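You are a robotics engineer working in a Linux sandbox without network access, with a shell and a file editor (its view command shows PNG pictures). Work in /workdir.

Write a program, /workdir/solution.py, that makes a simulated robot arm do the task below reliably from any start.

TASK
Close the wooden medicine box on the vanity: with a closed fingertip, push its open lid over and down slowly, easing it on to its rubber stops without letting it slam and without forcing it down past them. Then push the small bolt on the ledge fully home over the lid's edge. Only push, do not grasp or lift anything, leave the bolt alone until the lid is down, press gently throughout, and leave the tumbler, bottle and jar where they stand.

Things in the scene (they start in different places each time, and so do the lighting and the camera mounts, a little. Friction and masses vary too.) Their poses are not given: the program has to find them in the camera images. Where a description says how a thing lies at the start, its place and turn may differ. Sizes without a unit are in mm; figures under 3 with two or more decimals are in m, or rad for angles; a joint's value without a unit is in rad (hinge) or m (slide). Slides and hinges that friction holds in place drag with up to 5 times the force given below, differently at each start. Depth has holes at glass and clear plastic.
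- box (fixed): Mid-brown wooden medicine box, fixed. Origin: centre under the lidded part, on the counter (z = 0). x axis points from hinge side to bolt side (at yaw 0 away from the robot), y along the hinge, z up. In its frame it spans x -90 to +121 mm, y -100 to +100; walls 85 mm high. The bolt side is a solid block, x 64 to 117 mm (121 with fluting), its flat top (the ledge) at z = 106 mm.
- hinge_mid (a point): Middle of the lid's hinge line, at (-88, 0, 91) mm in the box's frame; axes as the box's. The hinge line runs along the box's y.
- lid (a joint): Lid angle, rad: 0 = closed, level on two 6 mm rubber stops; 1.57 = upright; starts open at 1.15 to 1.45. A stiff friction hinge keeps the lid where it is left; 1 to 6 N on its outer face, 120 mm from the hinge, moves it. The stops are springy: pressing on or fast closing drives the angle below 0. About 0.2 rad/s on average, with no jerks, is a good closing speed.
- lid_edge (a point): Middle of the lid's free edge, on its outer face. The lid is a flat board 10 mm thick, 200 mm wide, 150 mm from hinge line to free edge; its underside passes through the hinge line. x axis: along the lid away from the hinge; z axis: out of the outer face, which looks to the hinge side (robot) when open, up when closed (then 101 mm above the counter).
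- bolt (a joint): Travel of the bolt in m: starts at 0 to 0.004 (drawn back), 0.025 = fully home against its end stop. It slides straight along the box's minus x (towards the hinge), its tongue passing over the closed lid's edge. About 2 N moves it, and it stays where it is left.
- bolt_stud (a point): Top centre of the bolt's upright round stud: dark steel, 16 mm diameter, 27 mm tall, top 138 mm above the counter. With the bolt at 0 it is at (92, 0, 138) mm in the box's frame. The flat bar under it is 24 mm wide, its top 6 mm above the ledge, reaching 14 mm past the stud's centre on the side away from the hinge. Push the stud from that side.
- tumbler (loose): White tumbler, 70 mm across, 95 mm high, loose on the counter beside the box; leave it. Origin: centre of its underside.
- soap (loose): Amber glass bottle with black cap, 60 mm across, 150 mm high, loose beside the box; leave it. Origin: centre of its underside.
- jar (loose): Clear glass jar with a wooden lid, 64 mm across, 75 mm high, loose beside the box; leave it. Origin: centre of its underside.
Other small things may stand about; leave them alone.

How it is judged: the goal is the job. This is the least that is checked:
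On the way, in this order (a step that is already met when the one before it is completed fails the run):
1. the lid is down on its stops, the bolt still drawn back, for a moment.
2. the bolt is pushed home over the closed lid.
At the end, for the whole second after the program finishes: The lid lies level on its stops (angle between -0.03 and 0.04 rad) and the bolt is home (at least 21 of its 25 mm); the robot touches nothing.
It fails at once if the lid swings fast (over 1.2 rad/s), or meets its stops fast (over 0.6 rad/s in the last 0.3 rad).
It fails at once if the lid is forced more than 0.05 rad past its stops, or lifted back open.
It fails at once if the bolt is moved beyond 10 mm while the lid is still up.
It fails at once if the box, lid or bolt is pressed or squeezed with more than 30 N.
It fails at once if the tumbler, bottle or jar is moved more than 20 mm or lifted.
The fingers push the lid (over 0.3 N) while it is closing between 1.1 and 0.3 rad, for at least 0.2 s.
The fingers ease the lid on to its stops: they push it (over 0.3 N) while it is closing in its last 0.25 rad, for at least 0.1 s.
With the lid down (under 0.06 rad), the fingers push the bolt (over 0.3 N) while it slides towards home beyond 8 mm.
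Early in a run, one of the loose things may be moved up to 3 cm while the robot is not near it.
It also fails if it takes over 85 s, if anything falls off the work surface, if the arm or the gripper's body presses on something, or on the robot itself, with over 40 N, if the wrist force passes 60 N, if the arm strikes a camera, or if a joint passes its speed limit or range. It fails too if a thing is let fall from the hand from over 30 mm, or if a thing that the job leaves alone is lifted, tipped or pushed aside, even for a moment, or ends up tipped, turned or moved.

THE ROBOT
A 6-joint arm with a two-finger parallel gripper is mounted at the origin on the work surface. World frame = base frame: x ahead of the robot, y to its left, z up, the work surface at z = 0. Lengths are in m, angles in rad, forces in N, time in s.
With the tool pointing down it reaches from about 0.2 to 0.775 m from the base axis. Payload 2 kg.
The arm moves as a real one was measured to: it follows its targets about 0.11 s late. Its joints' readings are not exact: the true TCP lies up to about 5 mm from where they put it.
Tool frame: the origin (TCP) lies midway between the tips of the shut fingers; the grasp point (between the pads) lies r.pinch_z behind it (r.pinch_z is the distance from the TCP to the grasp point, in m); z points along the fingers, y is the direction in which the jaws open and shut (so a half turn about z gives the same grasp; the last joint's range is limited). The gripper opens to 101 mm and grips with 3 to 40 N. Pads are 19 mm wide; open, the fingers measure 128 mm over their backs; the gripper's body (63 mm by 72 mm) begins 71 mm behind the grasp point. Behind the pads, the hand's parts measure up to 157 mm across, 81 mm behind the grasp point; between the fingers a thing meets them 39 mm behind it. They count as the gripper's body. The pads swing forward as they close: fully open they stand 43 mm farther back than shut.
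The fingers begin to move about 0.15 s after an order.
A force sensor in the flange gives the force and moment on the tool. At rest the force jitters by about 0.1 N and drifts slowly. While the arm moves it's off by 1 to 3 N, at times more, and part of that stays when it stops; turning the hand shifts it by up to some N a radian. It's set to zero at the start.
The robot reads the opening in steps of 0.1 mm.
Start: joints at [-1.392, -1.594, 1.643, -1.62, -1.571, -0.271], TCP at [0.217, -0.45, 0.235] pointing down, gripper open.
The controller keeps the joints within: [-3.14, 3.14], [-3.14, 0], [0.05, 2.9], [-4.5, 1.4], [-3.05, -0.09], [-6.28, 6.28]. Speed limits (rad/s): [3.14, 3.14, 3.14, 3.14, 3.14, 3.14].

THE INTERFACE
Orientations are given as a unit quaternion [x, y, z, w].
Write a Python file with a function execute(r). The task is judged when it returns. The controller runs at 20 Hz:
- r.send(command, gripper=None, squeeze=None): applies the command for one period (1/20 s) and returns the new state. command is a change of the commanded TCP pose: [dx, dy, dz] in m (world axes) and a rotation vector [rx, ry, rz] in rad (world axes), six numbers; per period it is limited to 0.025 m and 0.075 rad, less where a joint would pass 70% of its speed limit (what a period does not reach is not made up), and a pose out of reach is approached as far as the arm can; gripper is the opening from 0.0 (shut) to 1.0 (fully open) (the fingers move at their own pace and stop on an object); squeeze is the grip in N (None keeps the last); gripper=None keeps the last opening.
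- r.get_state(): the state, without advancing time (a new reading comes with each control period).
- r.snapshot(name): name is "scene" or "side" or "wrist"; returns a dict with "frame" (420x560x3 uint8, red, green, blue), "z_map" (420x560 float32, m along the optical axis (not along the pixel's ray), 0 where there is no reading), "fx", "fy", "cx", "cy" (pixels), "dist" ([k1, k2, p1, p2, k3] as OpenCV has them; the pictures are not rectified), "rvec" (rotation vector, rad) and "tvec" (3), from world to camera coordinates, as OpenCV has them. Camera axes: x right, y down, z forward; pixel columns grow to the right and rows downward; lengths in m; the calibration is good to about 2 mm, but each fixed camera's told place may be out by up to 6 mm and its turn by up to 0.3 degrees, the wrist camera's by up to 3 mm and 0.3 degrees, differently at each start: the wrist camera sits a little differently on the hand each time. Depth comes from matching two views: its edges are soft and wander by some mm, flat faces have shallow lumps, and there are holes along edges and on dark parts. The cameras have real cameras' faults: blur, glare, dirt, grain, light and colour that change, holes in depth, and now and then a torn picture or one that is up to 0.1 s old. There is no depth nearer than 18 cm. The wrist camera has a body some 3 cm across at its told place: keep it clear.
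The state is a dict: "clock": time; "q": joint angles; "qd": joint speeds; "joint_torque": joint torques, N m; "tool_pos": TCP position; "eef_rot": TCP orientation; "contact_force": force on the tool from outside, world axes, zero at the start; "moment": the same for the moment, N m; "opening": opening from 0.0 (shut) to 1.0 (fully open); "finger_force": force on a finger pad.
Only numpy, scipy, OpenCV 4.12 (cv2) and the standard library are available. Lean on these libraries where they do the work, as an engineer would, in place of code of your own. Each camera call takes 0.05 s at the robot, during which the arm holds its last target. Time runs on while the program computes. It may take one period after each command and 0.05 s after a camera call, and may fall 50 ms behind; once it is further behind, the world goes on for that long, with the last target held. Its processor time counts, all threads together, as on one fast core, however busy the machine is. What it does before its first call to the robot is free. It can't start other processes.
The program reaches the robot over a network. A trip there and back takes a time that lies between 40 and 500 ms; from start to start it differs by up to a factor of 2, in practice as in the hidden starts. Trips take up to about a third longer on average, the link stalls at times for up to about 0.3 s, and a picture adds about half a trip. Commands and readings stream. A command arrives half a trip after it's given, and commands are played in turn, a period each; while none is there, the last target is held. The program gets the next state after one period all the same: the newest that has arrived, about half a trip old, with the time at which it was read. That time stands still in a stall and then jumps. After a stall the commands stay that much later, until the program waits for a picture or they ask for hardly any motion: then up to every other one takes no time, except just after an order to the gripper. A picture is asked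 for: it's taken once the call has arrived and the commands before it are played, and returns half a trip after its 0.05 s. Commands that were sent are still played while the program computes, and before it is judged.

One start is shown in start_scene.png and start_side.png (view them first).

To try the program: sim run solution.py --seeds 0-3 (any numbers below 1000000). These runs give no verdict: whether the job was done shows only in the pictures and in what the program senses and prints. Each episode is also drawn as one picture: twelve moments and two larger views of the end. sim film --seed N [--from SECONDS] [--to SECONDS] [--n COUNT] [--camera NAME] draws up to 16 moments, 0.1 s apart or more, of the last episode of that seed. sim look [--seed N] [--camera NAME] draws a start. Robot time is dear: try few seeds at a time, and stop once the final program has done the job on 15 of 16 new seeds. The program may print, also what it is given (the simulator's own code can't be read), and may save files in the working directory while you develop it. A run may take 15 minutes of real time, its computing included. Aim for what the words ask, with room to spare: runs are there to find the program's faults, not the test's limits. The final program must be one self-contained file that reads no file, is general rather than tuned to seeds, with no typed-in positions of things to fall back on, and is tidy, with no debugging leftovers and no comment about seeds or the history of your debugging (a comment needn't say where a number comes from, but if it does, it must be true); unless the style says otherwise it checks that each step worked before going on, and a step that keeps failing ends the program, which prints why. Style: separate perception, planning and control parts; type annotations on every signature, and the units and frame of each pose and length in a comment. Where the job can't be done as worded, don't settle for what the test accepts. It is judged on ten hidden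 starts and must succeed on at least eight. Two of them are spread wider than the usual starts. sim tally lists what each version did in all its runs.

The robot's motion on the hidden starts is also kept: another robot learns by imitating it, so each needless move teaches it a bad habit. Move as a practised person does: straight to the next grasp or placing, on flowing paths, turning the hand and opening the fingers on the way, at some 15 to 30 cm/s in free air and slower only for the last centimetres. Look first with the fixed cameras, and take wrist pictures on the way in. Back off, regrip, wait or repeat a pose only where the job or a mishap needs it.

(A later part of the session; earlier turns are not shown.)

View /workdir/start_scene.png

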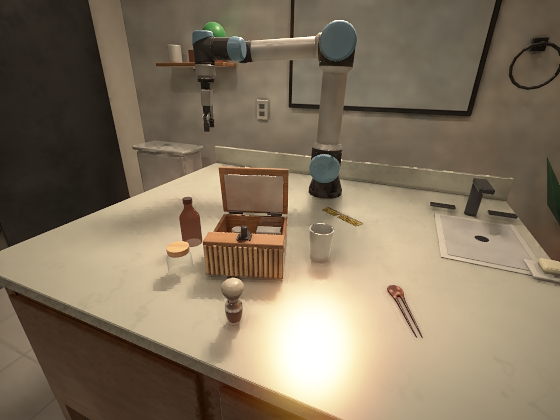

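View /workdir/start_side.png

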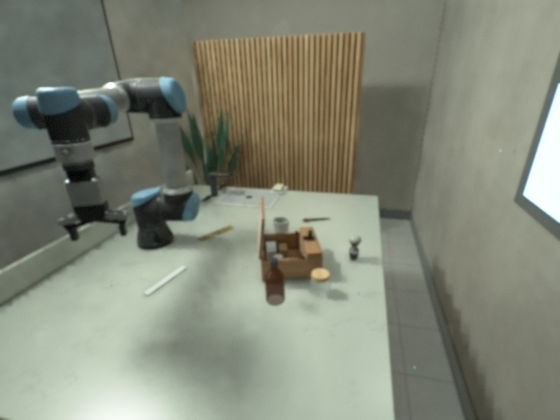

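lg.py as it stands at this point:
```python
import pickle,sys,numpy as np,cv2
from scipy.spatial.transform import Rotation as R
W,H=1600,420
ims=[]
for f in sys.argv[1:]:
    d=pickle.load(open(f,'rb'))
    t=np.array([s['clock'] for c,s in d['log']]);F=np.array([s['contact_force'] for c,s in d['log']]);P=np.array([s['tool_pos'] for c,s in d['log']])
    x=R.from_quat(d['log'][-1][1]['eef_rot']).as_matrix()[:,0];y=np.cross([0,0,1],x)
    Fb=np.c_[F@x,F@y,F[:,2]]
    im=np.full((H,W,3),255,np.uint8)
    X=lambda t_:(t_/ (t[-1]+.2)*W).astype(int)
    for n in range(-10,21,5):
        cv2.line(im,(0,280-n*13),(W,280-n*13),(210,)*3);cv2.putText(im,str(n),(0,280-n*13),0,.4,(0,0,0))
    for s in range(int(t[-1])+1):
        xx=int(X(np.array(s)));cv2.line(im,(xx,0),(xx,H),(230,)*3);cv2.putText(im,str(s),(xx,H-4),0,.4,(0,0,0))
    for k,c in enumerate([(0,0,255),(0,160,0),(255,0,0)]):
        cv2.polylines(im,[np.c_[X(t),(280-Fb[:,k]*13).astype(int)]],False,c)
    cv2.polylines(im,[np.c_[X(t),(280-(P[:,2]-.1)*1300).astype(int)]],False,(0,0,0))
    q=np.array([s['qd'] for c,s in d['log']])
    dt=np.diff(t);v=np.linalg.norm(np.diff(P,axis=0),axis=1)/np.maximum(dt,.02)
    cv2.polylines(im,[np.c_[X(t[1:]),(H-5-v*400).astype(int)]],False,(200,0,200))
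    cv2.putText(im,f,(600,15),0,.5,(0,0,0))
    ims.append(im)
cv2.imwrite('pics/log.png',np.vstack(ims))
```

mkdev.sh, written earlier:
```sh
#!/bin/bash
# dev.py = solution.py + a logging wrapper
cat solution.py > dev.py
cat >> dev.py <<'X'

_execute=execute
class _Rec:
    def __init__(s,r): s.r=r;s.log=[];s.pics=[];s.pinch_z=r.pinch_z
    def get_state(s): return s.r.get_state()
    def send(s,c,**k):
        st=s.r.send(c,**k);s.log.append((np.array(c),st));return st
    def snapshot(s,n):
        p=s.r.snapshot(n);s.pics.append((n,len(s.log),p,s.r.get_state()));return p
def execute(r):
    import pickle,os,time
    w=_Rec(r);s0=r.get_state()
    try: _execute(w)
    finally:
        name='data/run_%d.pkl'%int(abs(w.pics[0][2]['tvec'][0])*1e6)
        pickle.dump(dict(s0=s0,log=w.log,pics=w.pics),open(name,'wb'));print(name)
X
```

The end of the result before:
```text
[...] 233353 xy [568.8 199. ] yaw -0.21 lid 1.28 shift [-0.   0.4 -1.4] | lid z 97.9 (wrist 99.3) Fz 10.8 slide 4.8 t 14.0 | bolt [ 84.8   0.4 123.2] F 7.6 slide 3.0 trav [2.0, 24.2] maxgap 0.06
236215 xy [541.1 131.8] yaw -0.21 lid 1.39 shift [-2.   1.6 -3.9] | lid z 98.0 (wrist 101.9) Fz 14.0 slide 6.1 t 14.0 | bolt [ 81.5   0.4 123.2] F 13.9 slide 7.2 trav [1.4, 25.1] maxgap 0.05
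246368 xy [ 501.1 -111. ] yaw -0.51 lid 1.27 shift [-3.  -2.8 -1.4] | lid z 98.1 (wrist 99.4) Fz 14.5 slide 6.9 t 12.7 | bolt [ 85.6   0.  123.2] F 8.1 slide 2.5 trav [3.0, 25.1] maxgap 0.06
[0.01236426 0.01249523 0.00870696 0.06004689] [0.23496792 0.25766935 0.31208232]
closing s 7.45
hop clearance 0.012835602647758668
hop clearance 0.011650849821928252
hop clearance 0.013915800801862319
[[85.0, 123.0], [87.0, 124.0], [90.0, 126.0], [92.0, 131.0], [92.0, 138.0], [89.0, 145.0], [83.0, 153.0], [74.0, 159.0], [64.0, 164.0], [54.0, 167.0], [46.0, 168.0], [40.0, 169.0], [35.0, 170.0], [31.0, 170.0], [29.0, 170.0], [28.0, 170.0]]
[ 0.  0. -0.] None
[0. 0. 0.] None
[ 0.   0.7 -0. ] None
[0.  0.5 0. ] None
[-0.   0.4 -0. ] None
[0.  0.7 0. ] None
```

```bash
cd /workdir; mv data/run_* old/; ./mkdev.sh; cp dev.py dev_retry.py; cat >> dev_retry.py <<'E'

_push=Arm.push
def _short(self,push,rise):
    if rise==STOP_RISE:
        n=int(np.argmax(push.feeling))+(11 if push.direction[2] else 5)
        _push(self,Push(push.poses[:n],push.feeling[:n],push.direction),rise);return True
    return _push(self,push,rise)
Arm.push=_short
E
sim run dev_retry.py --seeds 5; python3 lg.py data/run_*
```

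View /workdir/pics/log.png

```text
seed 5: ran (26.3 s)
  peaks (forces smoothed over 0.04 s; joint_speed as a share of its limit): {'wrist_N': 16.27, 'joint_speed': 0.25}
  printed:
    Lid: stops felt, seen at 0.049 rad.
    Lid: stops felt, seen at 0.004 rad.
    Bolt: end stop felt, seen at 16.4 mm.
    Bolt: end stop felt, seen at 24.1 mm.
    Done: the lid is down and the bolt is home.
    data/run_236215.pkl
seed 5 drawn, picture: /workdir/pics/film_13_5.png
1 run
```

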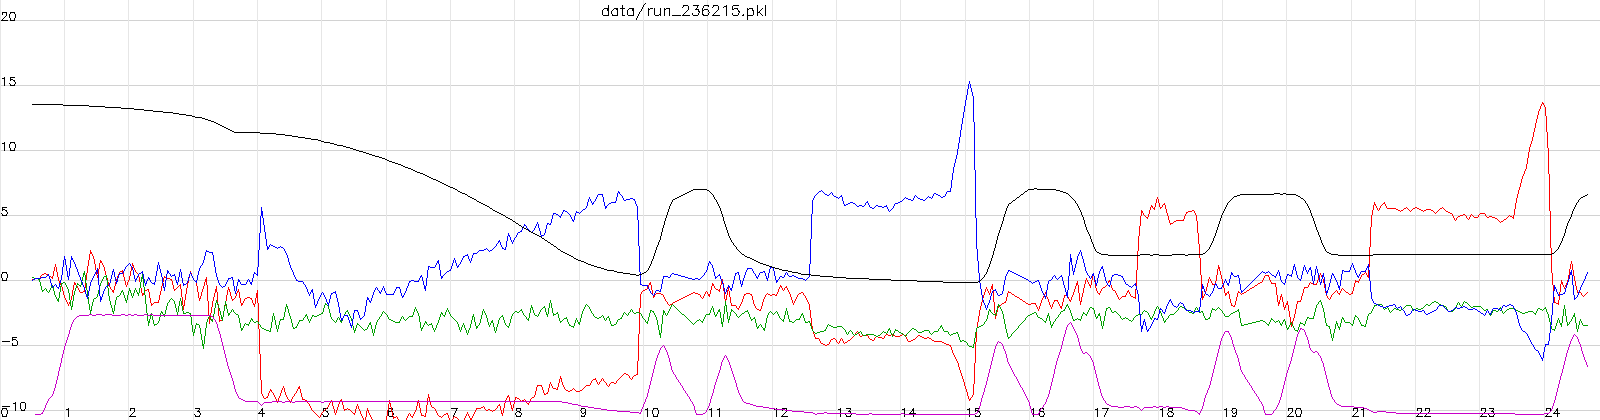

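```bash
cd /workdir; sed -n '165,460p' solution.py; awk 'length>120' solution.py; sim run solution.py --seeds 100-107
```

```text
    guesses = []
    for label in range(1, total + 1):
        patch = tall[labels[cells] == label]
        centre, (width, depth), degrees = cv2.minAreaRect(patch.astype(np.float32))
        if len(patch) < 30 or not 0.12 < max(width, depth) < 0.32:
            continue
        across = np.radians(degrees) + (np.pi / 2 if width > depth else 0.0)
        for yaw in (across, across - np.pi):
            lid_middle = Box(np.array([*centre, 0.0]), yaw, 1.3)
            guesses.append(replace(lid_middle, origin=lid_middle.to_world(np.array([0.06, 0.0, 0.0]))))
    return guesses


def fit_box(guess: Box, clouds: list[Cloud], reach: float) -> Box:
    """Fit the box's place, yaw and lid angle to the points within reach (m) of the guess."""
    near = [Cloud(c.points[model_distance(guess, c) < reach], c.eye) for c in clouds]

    def box_of(k: Array) -> Box:
        return Box(np.array([k[0], k[1], 0.0]), float(k[2]), float(k[3]))

    fit = least_squares(lambda k: np.concatenate([model_distance(box_of(k), c) for c in near]),
                        [*guess.origin[:2], guess.yaw, guess.lid], x_scale=[1, 1, 10, 10],
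                        loss="cauchy", f_scale=reach / 4, ftol=1e-3, max_nfev=15)
    return box_of(fit.x)


def points_on(box: Box, clouds: list[Cloud]) -> int:
    """How many points lie on the box's surface."""
    return sum(int(np.sum(model_distance(box, cloud) < 0.006)) for cloud in clouds)


def is_open_box(box: Box, clouds: list[Cloud]) -> bool:
    """Whether the fit explains most of what is seen there, an open lid and the ledge included."""
    x, y, z = box.from_world(np.vstack([cloud.points for cloud in clouds])).T
    inside = (np.abs(x) < 0.125) & (np.abs(y) < HALF_WIDTH + 0.005)
    on_ledge = inside & (np.abs(x - STUD_X) < 0.02) & (np.abs(z - LEDGE_TOP) < 0.006)
    return 0.9 < box.lid < 1.65 and on_ledge.sum() > 30 and points_on(box, clouds) > MIN_FIT_SHARE * inside.sum()


def find_open_box(pictures: list[dict[str, Any]]) -> Box | None:
    """The open box as the fixed cameras see it, or None if nothing fits its shape."""
    clouds = [things_on_counter(depth_cloud(picture)) for picture in pictures]
    for guess in sorted(box_guesses(clouds), key=lambda guess: -points_on(guess, clouds)):
        around = [Cloud(c.points[np.abs(guess.from_world(c.points)[:, :2]).max(axis=1) < 0.16], c.eye)
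                  for c in clouds]
        box = fit_box(fit_box(guess, around, reach=0.04), around, reach=0.012)
        if is_open_box(box, around):
            return box
    return None


def read_close_up(picture: dict[str, Any], box: Box) -> CloseUp | None:
    """Place the box by its ledge and measure lid and bolt; None if the ledge is not seen well."""
    points = box.from_world(depth_cloud(picture).points)
    x, y, z = points.T
    top = (np.abs(z - LEDGE_TOP) < 0.025) & (np.abs(y) < 0.08) & (np.abs(y) > 0.03)
    ledge = top & (np.abs(x - STUD_X) < 0.012)
    lid = top & (np.abs(x - 0.040) < 0.012)
    if min(ledge.sum(), lid.sum()) < 100:
        return None
    ledge_z, lid_z = np.median(z[ledge]), np.median(z[lid])
    lid_angle = float((lid_z - ledge_z + LEDGE_TOP - LID_TOP) / (0.040 - HINGE[0]))
    if lid_angle > LID_DOWN:
        return CloseUp(replace(box, lid=lid_angle), None)

    # The step up from lid to ledge gives the box's x.
    band = top & (np.abs(x - LEDGE_EDGE) < 0.02)
    edges = LEDGE_EDGE + np.arange(-0.015, 0.015, 0.0005)
    misfits = np.sum((x[band] > edges[:, None]) != (z[band] > (ledge_z + lid_z) / 2), axis=1)
    shift = np.array([np.mean(edges[misfits == misfits.min()]) - LEDGE_EDGE, 0.0, ledge_z - LEDGE_TOP])

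    # The stud gives its y, or failing that the ledge's two ends.
    x, y, z = (points - shift).T
    stud = (np.abs(z - STUD_TOP) < 0.005) & (np.abs(y) < 0.025) & (np.abs(x - STUD_X + BOLT_STROKE / 2) < 0.03)
    if stud.sum() >= 40:
        stud_x, shift[1] = np.percentile([x[stud], y[stud]], [5, 95], axis=1).mean(axis=0)
        travel = float(STUD_X - stud_x)
    else:
        ledge = (np.abs(z - LEDGE_TOP) < 0.004) & (np.abs(x - STUD_X) < 0.012) & (np.abs(y) < 0.118)
        right, left = np.percentile(y[ledge], [1, 99])
        if abs(left - right - 2 * HALF_WIDTH) > 0.015:
            return None
        shift[1], travel = (left + right) / 2, None
    return CloseUp(Box(box.to_world(shift), box.yaw, lid_angle), travel)


# ---------------------------------------------------------------------------------------------
# Planning
# ---------------------------------------------------------------------------------------------

PERIOD = 0.05          # s per command
FREE_SPEED = 0.25      # m/s
TURN_SPEED = 1.2       # rad/s
ACCELERATION = 0.6     # m/s^2
SAMPLES = 120          # points per piece of a path
TIP_HALF = 0.0095      # m from the TCP to the fingertip's pushing side, along the tool's x

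LID_RADIUS = 0.125     # m from the hinge to where the fingertip pushes
LID_SPEED = 0.033      # m/s at the fingertip
LID_CREEP = 0.002      # m/s on to the stops, which are stiff and are felt late
LID_EASING = 0.7       # s: time constant of the slowing before the creep
LID_RUN_UP = 0.14      # rad before the seen lid at which the fingertip joins its arc
LID_CLEARANCE = 0.04   # m from the TCP to the open lid while swinging past it
TCP_READS_LOW = 0.003  # m, measured: the TCP's reading lies this far under the lid it rests on

BOLT_SPEED = 0.020     # m/s
BOLT_CREEP = 0.003     # m/s on to the end stop
BOLT_EASING = 0.4      # s: time constant of the slowing before the creep
BOLT_HEIGHT = 0.123    # m, box z of the TCP: over the bar and its guides, under the stud's top

CREEP_FROM = 0.0025    # m before an expected stop at which the creep speed is reached
FEEL_FROM = 0.007      # m before an expected stop from which a rise in force is taken for it
OVERRUN = 0.008        # m past an expected stop at which a push ends unfelt
LOOK_POINT = np.array([0.028, 0.0, 0.170])  # m, box frame: TCP for wrist pictures of the bolt


@dataclass(frozen=True)
class Push:
    """A motion that ends by creeping into a stop."""

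    poses: Array      # (n, 4) hand poses, one per period, running on past the expected stop
    feeling: Array    # (n,) whether the stop may come at this pose
    direction: Array  # unit vector of the last push, world frame


def curve(controls: list[Array]) -> Array:
    """A smooth path from the first to the last control point (m, in their frame)."""
    degree = min(3, len(controls) - 1)
    knots = np.r_[np.zeros(degree), np.linspace(0, 1, len(controls) - degree + 1), np.ones(degree)]
    return BSpline(knots, np.array(controls), degree)(np.linspace(0, 1, SAMPLES))


def timed(box: Box, path: Array, yaws: Array | float, limits: Array | float) -> Array:
    """Hand poses, one per period, from rest to rest along a path (m, box frame).

    yaws (rad, world frame) and the speed limits (m/s) go with the path's points.
    """
    poses = np.column_stack([box.to_world(path), np.broadcast_to(yaws, len(path))])
    along = np.r_[0.0, np.cumsum(np.linalg.norm(np.diff(path, axis=0), axis=1))]
    bend = np.linalg.norm(np.gradient(np.gradient(path, along, axis=0), along, axis=0), axis=1)
    turn = np.abs(np.gradient(poses[:, 3], along))
    speed = np.minimum(limits, np.minimum(np.sqrt(2 * ACCELERATION / (bend + 1e-9)), TURN_SPEED / (turn + 1e-9)))
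    speed[[0, -1]] = 0.0
    speed = np.sqrt(np.min(speed ** 2 + 2 * ACCELERATION * np.abs(along[:, None] - along), axis=1))
    times = np.r_[0.0, np.cumsum(2 * np.diff(along) / (speed[1:] + speed[:-1]))]
    ticks = np.arange(PERIOD, times[-1] + PERIOD, PERIOD)
    return np.column_stack([np.interp(ticks, times, column) for column in poses.T])


def easing(to_stop: Array, speed: float, creep: float, time_constant: float) -> Array:
    """Speed limits (m/s) that fade from speed to creep with the distance (m) left to a stop."""
    return np.clip(creep + (to_stop - CREEP_FROM) / time_constant, creep, speed)


def tcp_on_lid(angles: Array) -> Array:
    """TCP (m, box frame) with the fingertip's leading edge on the lid at these angles (rad)."""
    turns = Rotation.from_rotvec(np.outer(angles, [0.0, -1.0, 0.0]))
    return HINGE + turns.apply([LID_RADIUS, 0.0, LID_THICKNESS]) - [TIP_HALF, 0.0, TCP_READS_LOW]


def swing_behind_lid(box: Box, start: Array, goal: Array) -> Array:
    """The shortest curve that clears the open lid and meets it head on (m, box frame)."""
    paths = []
    for back, lift in product(np.arange(0.05, 0.16, 0.02), np.arange(0.0, 0.17, 0.02)):
        lead_in = goal + [-back, 0.0, 0.015 + lift / 2]
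        path = curve([start, (start + lead_in) / 2 + [0.0, 0.0, lift], lead_in, goal])
        passing = path[np.abs(path[:, 1]) > HALF_WIDTH / 2]
        gaps = np.linalg.norm(overhang(box.to_lid(passing), LID), axis=1)
        if gaps.min(initial=np.inf) > LID_CLEARANCE and np.hypot(*box.to_world(path)[:, :2].T).min() > 0.2:
            paths.append(path)
    if not paths:
        raise TaskError("there is no clear way to the back of the lid")
    return min(paths, key=lambda path: np.linalg.norm(np.diff(path, axis=0), axis=1).sum())


def plan_lid_push(box: Box, hand: Array) -> Push:
    """From the hand pose to the lid, turning on the way, and along the lid's arc to its stops."""
    angles = np.linspace(box.lid + LID_RUN_UP, -OVERRUN / LID_RADIUS, 3 * SAMPLES)
    arc = tcp_on_lid(angles)
    start = box.from_world(hand[:3])
    way_in = (swing_behind_lid(box, start, arc[0]) if box.lid > 0.5 else curve([start, arc[0]]))[:-1]
    turn = (box.yaw - hand[3] + np.pi) % (2 * np.pi) - np.pi
    progress = np.minimum(np.arange(len(way_in) + len(arc)) / (0.9 * len(way_in)), 1.0)
    yaws = hand[3] + turn * (1 - np.cos(np.pi * progress)) / 2
    limits = np.r_[np.full(len(way_in), FREE_SPEED), easing(angles * LID_RADIUS, LID_SPEED, LID_CREEP, LID_EASING)]
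    poses = timed(box, np.vstack([way_in, arc]), yaws, limits)
    feeling = box.from_world(poses[:, :3])[:, 2] < LID_TOP + FEEL_FROM
    return Push(poses, feeling, np.array([0.0, 0.0, -1.0]))


def plan_bolt_push(box: Box, hand: Array, travel: float) -> Push:
    """From the hand pose over the stud, down behind it and along the slide from travel (m) on."""
    touch_x = STUD_X - travel + STUD_RADIUS + TIP_HALF  # m, box x of the TCP
    home_x = STUD_X - BOLT_STROKE + STUD_RADIUS + TIP_HALF
    slide = np.linspace([touch_x + 0.008, 0.0, BOLT_HEIGHT], [home_x - OVERRUN, 0.0, BOLT_HEIGHT], SAMPLES)
    hop = curve([box.from_world(hand[:3]), np.array([touch_x + 0.005, 0.0, LOOK_POINT[2]]),
                 slide[0] + [0.016, 0.0, 0.028], slide[0] + [0.012, 0.0, 0.0], slide[0]])[:-1]
    limits = np.r_[np.full(len(hop), FREE_SPEED), easing(slide[:, 0] - home_x, BOLT_SPEED, BOLT_CREEP, BOLT_EASING)]
    poses = timed(box, np.vstack([hop, slide]), hand[3], limits)
    x, _, z = box.from_world(poses[:, :3]).T
    return Push(poses, (z < STUD_TOP) & (x < home_x + FEEL_FROM), -box.axes[:, 0])


def plan_withdrawal(box: Box, hand: Array, push: Push) -> Array:
    """Hand poses that let go against the push's direction and rise to the look point."""
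    start = box.from_world(hand[:3])
    back = start - 0.015 * push.direction @ box.axes
    risen = np.array([*back[:2], LOOK_POINT[2] - 0.002])
    return timed(box, curve([start, back, risen, LOOK_POINT]), hand[3], FREE_SPEED)


# ---------------------------------------------------------------------------------------------
# Control
# ---------------------------------------------------------------------------------------------

STOP_RISE = 2.5      # N over the steady force that mark a stop
FIRM_RISE = 11.0     # N: the same for a push that starts at the stop and so also meets friction there
BLOCKED_RISE = 16.0  # N over the steady force that mean something is in the way
STEADY_READINGS = 16
BACK_OFF_POSES = 12


class Arm:
    """Streams hand poses with the fingers shut, and keeps the last target and reading."""

    def __init__(self, robot: Any) -> None:
        self.robot = robot
        self.state = robot.get_state()
        heading = Rotation.from_quat(self.state["eef_rot"]).apply([1.0, 0.0, 0.0])
        self.target = np.r_[self.state["tool_pos"], np.arctan2(heading[1], heading[0])]  # hand pose

    def step(self, pose: Array) -> bool:
        """Command a hand pose for one period; tell whether a new reading came."""
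        change, clock = pose - self.target, self.state["clock"]
        self.state = self.robot.send([*change[:3], 0.0, 0.0, change[3]], gripper=0.0)
        self.target = pose
        return self.state["clock"] > clock

    def follow(self, poses: Array) -> None:
        """Run through hand poses in free air and let the arm catch up."""
        for pose in poses:
            self.step(pose)
        self.step(self.target)

    def push(self, push: Push, stop_rise: float) -> bool:
        """Run a push until the resistance rises by stop_rise (N); tell whether it did."""
        steady = deque([self.state["contact_force"]], maxlen=STEADY_READINGS)  # N, world frame
        for index, (pose, feeling) in enumerate(zip(push.poses, push.feeling)):
            fresh = self.step(pose)
            while feeling and not fresh:  # the link has stalled: do not press on blind
                fresh = self.step(pose)
            change = self.state["contact_force"] - np.median(steady, axis=0)
            rise = -change @ push.direction
            if feeling and rise > stop_rise:
                return True
            if np.linalg.norm(change) > BLOCKED_RISE:
                self.follow(push.poses[:index][::-1][:BACK_OFF_POSES])
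                raise TaskError("the hand met more resistance than the job should give")
            if not feeling or rise < STOP_RISE:
                steady.append(self.state["contact_force"])
        return False


# ---------------------------------------------------------------------------------------------
# The task
# ---------------------------------------------------------------------------------------------

STOP_RISES = (STOP_RISE, FIRM_RISE, FIRM_RISE)  # N, one for each try at a push
BOLT_HOME = 0.023  # m: the least travel seen that counts as home by itself
BOLT_NEAR = 0.021  # m: the least travel seen that bears out an end stop felt


def locate_box(robot: Any) -> Box:
    """Find the open box with the fixed cameras."""
    for _ in range(PICTURE_TRIES):
        box = find_open_box([robot.snapshot("scene"), robot.snapshot("side")])
        if box is not None:
            return box
    raise TaskError("the fixed cameras do not show an open box")


def inspect(robot: Any, box: Box) -> CloseUp:
    """Measure lid and bolt with the wrist camera, from the look point."""
    for _ in range(PICTURE_TRIES):
        view = read_close_up(robot.snapshot("wrist"), box)
        if view is not None:
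            return view
    raise TaskError("the wrist camera does not show the lid lying next to the ledge")


def close_lid(arm: Arm, box: Box) -> CloseUp:
    """Ease the lid on to its stops and check that it lies there."""
    for stop_rise in STOP_RISES:
        push = plan_lid_push(box, arm.target)
        felt = arm.push(push, stop_rise)
        arm.follow(plan_withdrawal(box, arm.target, push))
seed 100: ran (18.75 s)
  peaks (forces smoothed over 0.04 s; joint_speed as a share of its limit): {'wrist_N': 14.06, 'joint_speed': 0.25}
  printed:
    Lid: stops felt, seen at 0.003 rad.
    Bolt: end stop felt, seen at 23.7 mm.
    Done: the lid is down and the bolt is home.
seed 101: ran (18.86 s)
  peaks (forces smoothed over 0.04 s; joint_speed as a share of its limit): {'wrist_N': 16.86, 'joint_speed': 0.24}
  printed:
    Lid: stops felt, seen at 0.004 rad.
    Bolt: end stop felt, seen at 25.0 mm.
    Done: the lid is down and the bolt is home.
seed 102: ran (19.61 s)
  peaks (forces smoothed over 0.04 s; joint_speed as a share of its limit): {'wrist_N': 12.7, 'joint_speed': 0.23}
  printed:
    Lid: stops felt, seen at 0.003 rad.
    Bolt: end stop felt, seen at 24.8 mm.
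    Done: the lid is down and the bolt is home.
seed 103: ran (18.68 s)
  peaks (forces smoothed over 0.04 s; joint_speed as a share of its limit): {'wrist_N': 11.56, 'joint_speed': 0.27}
  printed:
    Lid: stops felt, seen at 0.004 rad.
    Bolt: end stop felt, seen at 24.0 mm.
    Done: the lid is down and the bolt is home.
seed 104: ran (17.98 s)
  peaks (forces smoothed over 0.04 s; joint_speed as a share of its limit): {'wrist_N': 14.7, 'joint_speed': 0.26}
  printed:
    Lid: stops felt, seen at 0.003 rad.
    Bolt: end stop felt, seen at 24.6 mm.
    Done: the lid is down and the bolt is home.
seed 105: ran (19.55 s)
  peaks (forces smoothed over 0.04 s; joint_speed as a share of its limit): {'wrist_N': 14.67, 'joint_speed': 0.25}
  printed:
    Lid: stops felt, seen at 0.004 rad.
    Bolt: end stop felt, seen at 24.1 mm.
    Done: the lid is down and the bolt is home.
seed 106: ran (18.55 s)
  peaks (forces smoothed over 0.04 s; joint_speed as a share of its limit): {'wrist_N': 13.55, 'joint_speed': 0.22}
  printed:
    Lid: stops felt, seen at 0.003 rad.
    Bolt: end stop felt, seen at 24.5 mm.
    Done: the lid is down and the bolt is home.
seed 107: ran (18.84 s)
  peaks (forces smoothed over 0.04 s; joint_speed as a share of its limit): {'wrist_N': 15.43, 'joint_speed': 0.2}
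  printed:
    Lid: stops felt, seen at 0.003 rad.
    Bolt: end stop felt, seen at 24.7 mm.
    Done: the lid is down and the bolt is home.
seed 100 drawn, picture: /workdir/pics/film_21_100.png
seed 101 drawn, picture: /workdir/pics/film_21_101.png
seed 102 drawn, picture: /workdir/pics/film_21_102.png
seed 103 drawn, picture: /workdir/pics/film_21_103.png
seed 104 drawn, picture: /workdir/pics/film_21_104.png
seed 105 drawn, picture: /workdir/pics/film_21_105.png
seed 106 drawn, picture: /workdir/pics/film_21_106.png
seed 107 drawn, picture: /workdir/pics/film_21_107.png
8 run
```

```bash
cd /workdir; sim run solution.py --seeds 108-115 | grep -v drawn; sim tally; python3 - <<'E'
import cv2,glob,numpy as np
ims=[]
for s in range(100,116):
    im=cv2.imread(glob.glob(f'pics/film_*_{s}.png')[0]);c=cv2.resize(im[675:,:600],(440,330));cv2.putText(c,str(s),(380,20),0,.6,(0,0,255),2);ims.append(c)
cv2.imwrite('pics/ends.png',np.vstack([np.hstack(ims[i:i+4]) for i in range(0,16,4)]))
E
```

View /workdir/pics/ends.png

```text
seed 108: ran (20.04 s)
  peaks (forces smoothed over 0.04 s; joint_speed as a share of its limit): {'wrist_N': 14.32, 'joint_speed': 0.23}
  printed:
    Lid: stops felt, seen at 0.004 rad.
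    Bolt: end stop felt, seen at 24.1 mm.
    Done: the lid is down and the bolt is home.
seed 109: ran (19.12 s)
  peaks (forces smoothed over 0.04 s; joint_speed as a share of its limit): {'wrist_N': 11.5, 'joint_speed': 0.25}
  printed:
    Lid: stops felt, seen at 0.003 rad.
    Bolt: end stop felt, seen at 24.7 mm.
    Done: the lid is down and the bolt is home.
seed 110: ran (18.77 s)
  peaks (forces smoothed over 0.04 s; joint_speed as a share of its limit): {'wrist_N': 13.8, 'joint_speed': 0.24}
  printed:
    Lid: stops felt, seen at 0.002 rad.
    Bolt: end stop felt, seen at 24.8 mm.
    Done: the lid is down and the bolt is home.
seed 111: ran (18.51 s)
  peaks (forces smoothed over 0.04 s; joint_speed as a share of its limit): {'wrist_N': 14.55, 'joint_speed': 0.23}
  printed:
    Lid: stops felt, seen at 0.002 rad.
    Bolt: end stop felt, seen at 24.1 mm.
    Done: the lid is down and the bolt is home.
seed 112: ran (18.85 s)
  peaks (forces smoothed over 0.04 s; joint_speed as a share of its limit): {'wrist_N': 14.09, 'joint_speed': 0.2}
  printed:
    Lid: stops felt, seen at 0.002 rad.
    Bolt: end stop felt, seen at 25.0 mm.
    Done: the lid is down and the bolt is home.
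seed 113: ran (19.55 s)
  peaks (forces smoothed over 0.04 s; joint_speed as a share of its limit): {'wrist_N': 14.8, 'joint_speed': 0.23}
  printed:
    Lid: stops felt, seen at 0.002 rad.
    Bolt: end stop felt, seen at 24.0 mm.
    Done: the lid is down and the bolt is home.
seed 114: ran (17.23 s)
  peaks (forces smoothed over 0.04 s; joint_speed as a share of its limit): {'wrist_N': 14.51, 'joint_speed': 0.2}
  printed:
    Lid: stops felt, seen at 0.003 rad.
    Bolt: end stop felt, seen at 25.4 mm.
    Done: the lid is down and the bolt is home.
seed 115: ran (19.28 s, 0.05 s of it while the program computed)
  peaks (forces smoothed over 0.04 s; joint_speed as a share of its limit): {'wrist_N': 17.09, 'joint_speed': 0.24}
  printed:
    Lid: stops felt, seen at 0.003 rad.
    Bolt: end stop felt, seen at 24.2 mm.
    Done: the lid is down and the bolt is home.
8 run
version 1, cap.py: 4 runs, on seeds 0-3; peak wrist force 0 N, highest fall 0 mm, largest shift of a thing to be left alone 0 mm
version 2, dev.py: 2 runs, on seeds 0-1; peak wrist force 30 N, highest fall 0 mm, largest shift of a thing to be left alone 0 mm
version 3, dev.py: 6 runs, on seeds 2-7; peak wrist force 17 N, highest fall 0 mm, largest shift of a thing to be left alone 0 mm
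version 4, dev_retry.py: 1 runs, on seeds 5; peak wrist force 16 N, highest fall 0 mm, largest shift of a thing to be left alone 0 mm
version 5, solution.py as it stands: 16 runs, on seeds 100-115; peak wrist force 17 N, highest fall 0 mm, largest shift of a thing to be left alone 0 mm
```

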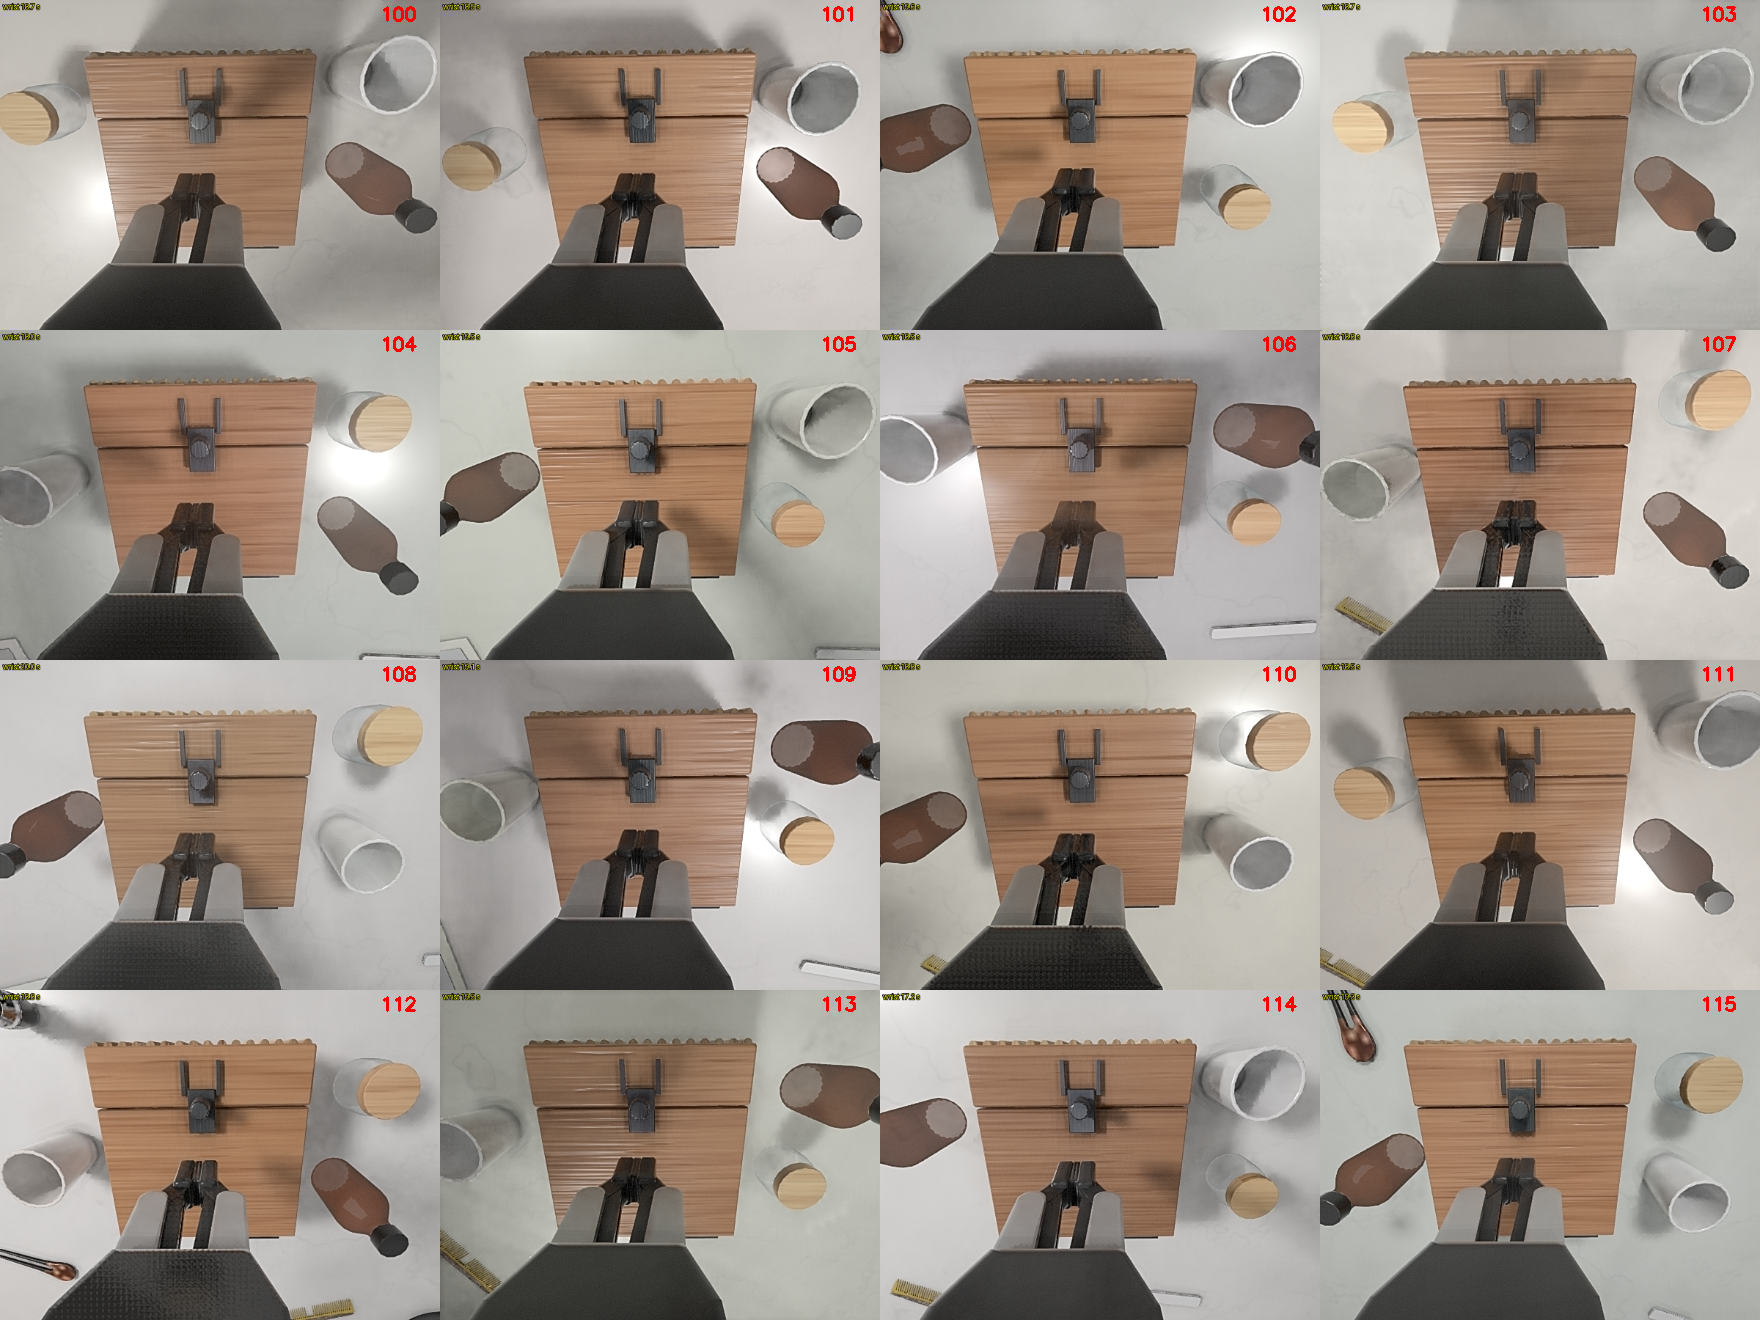

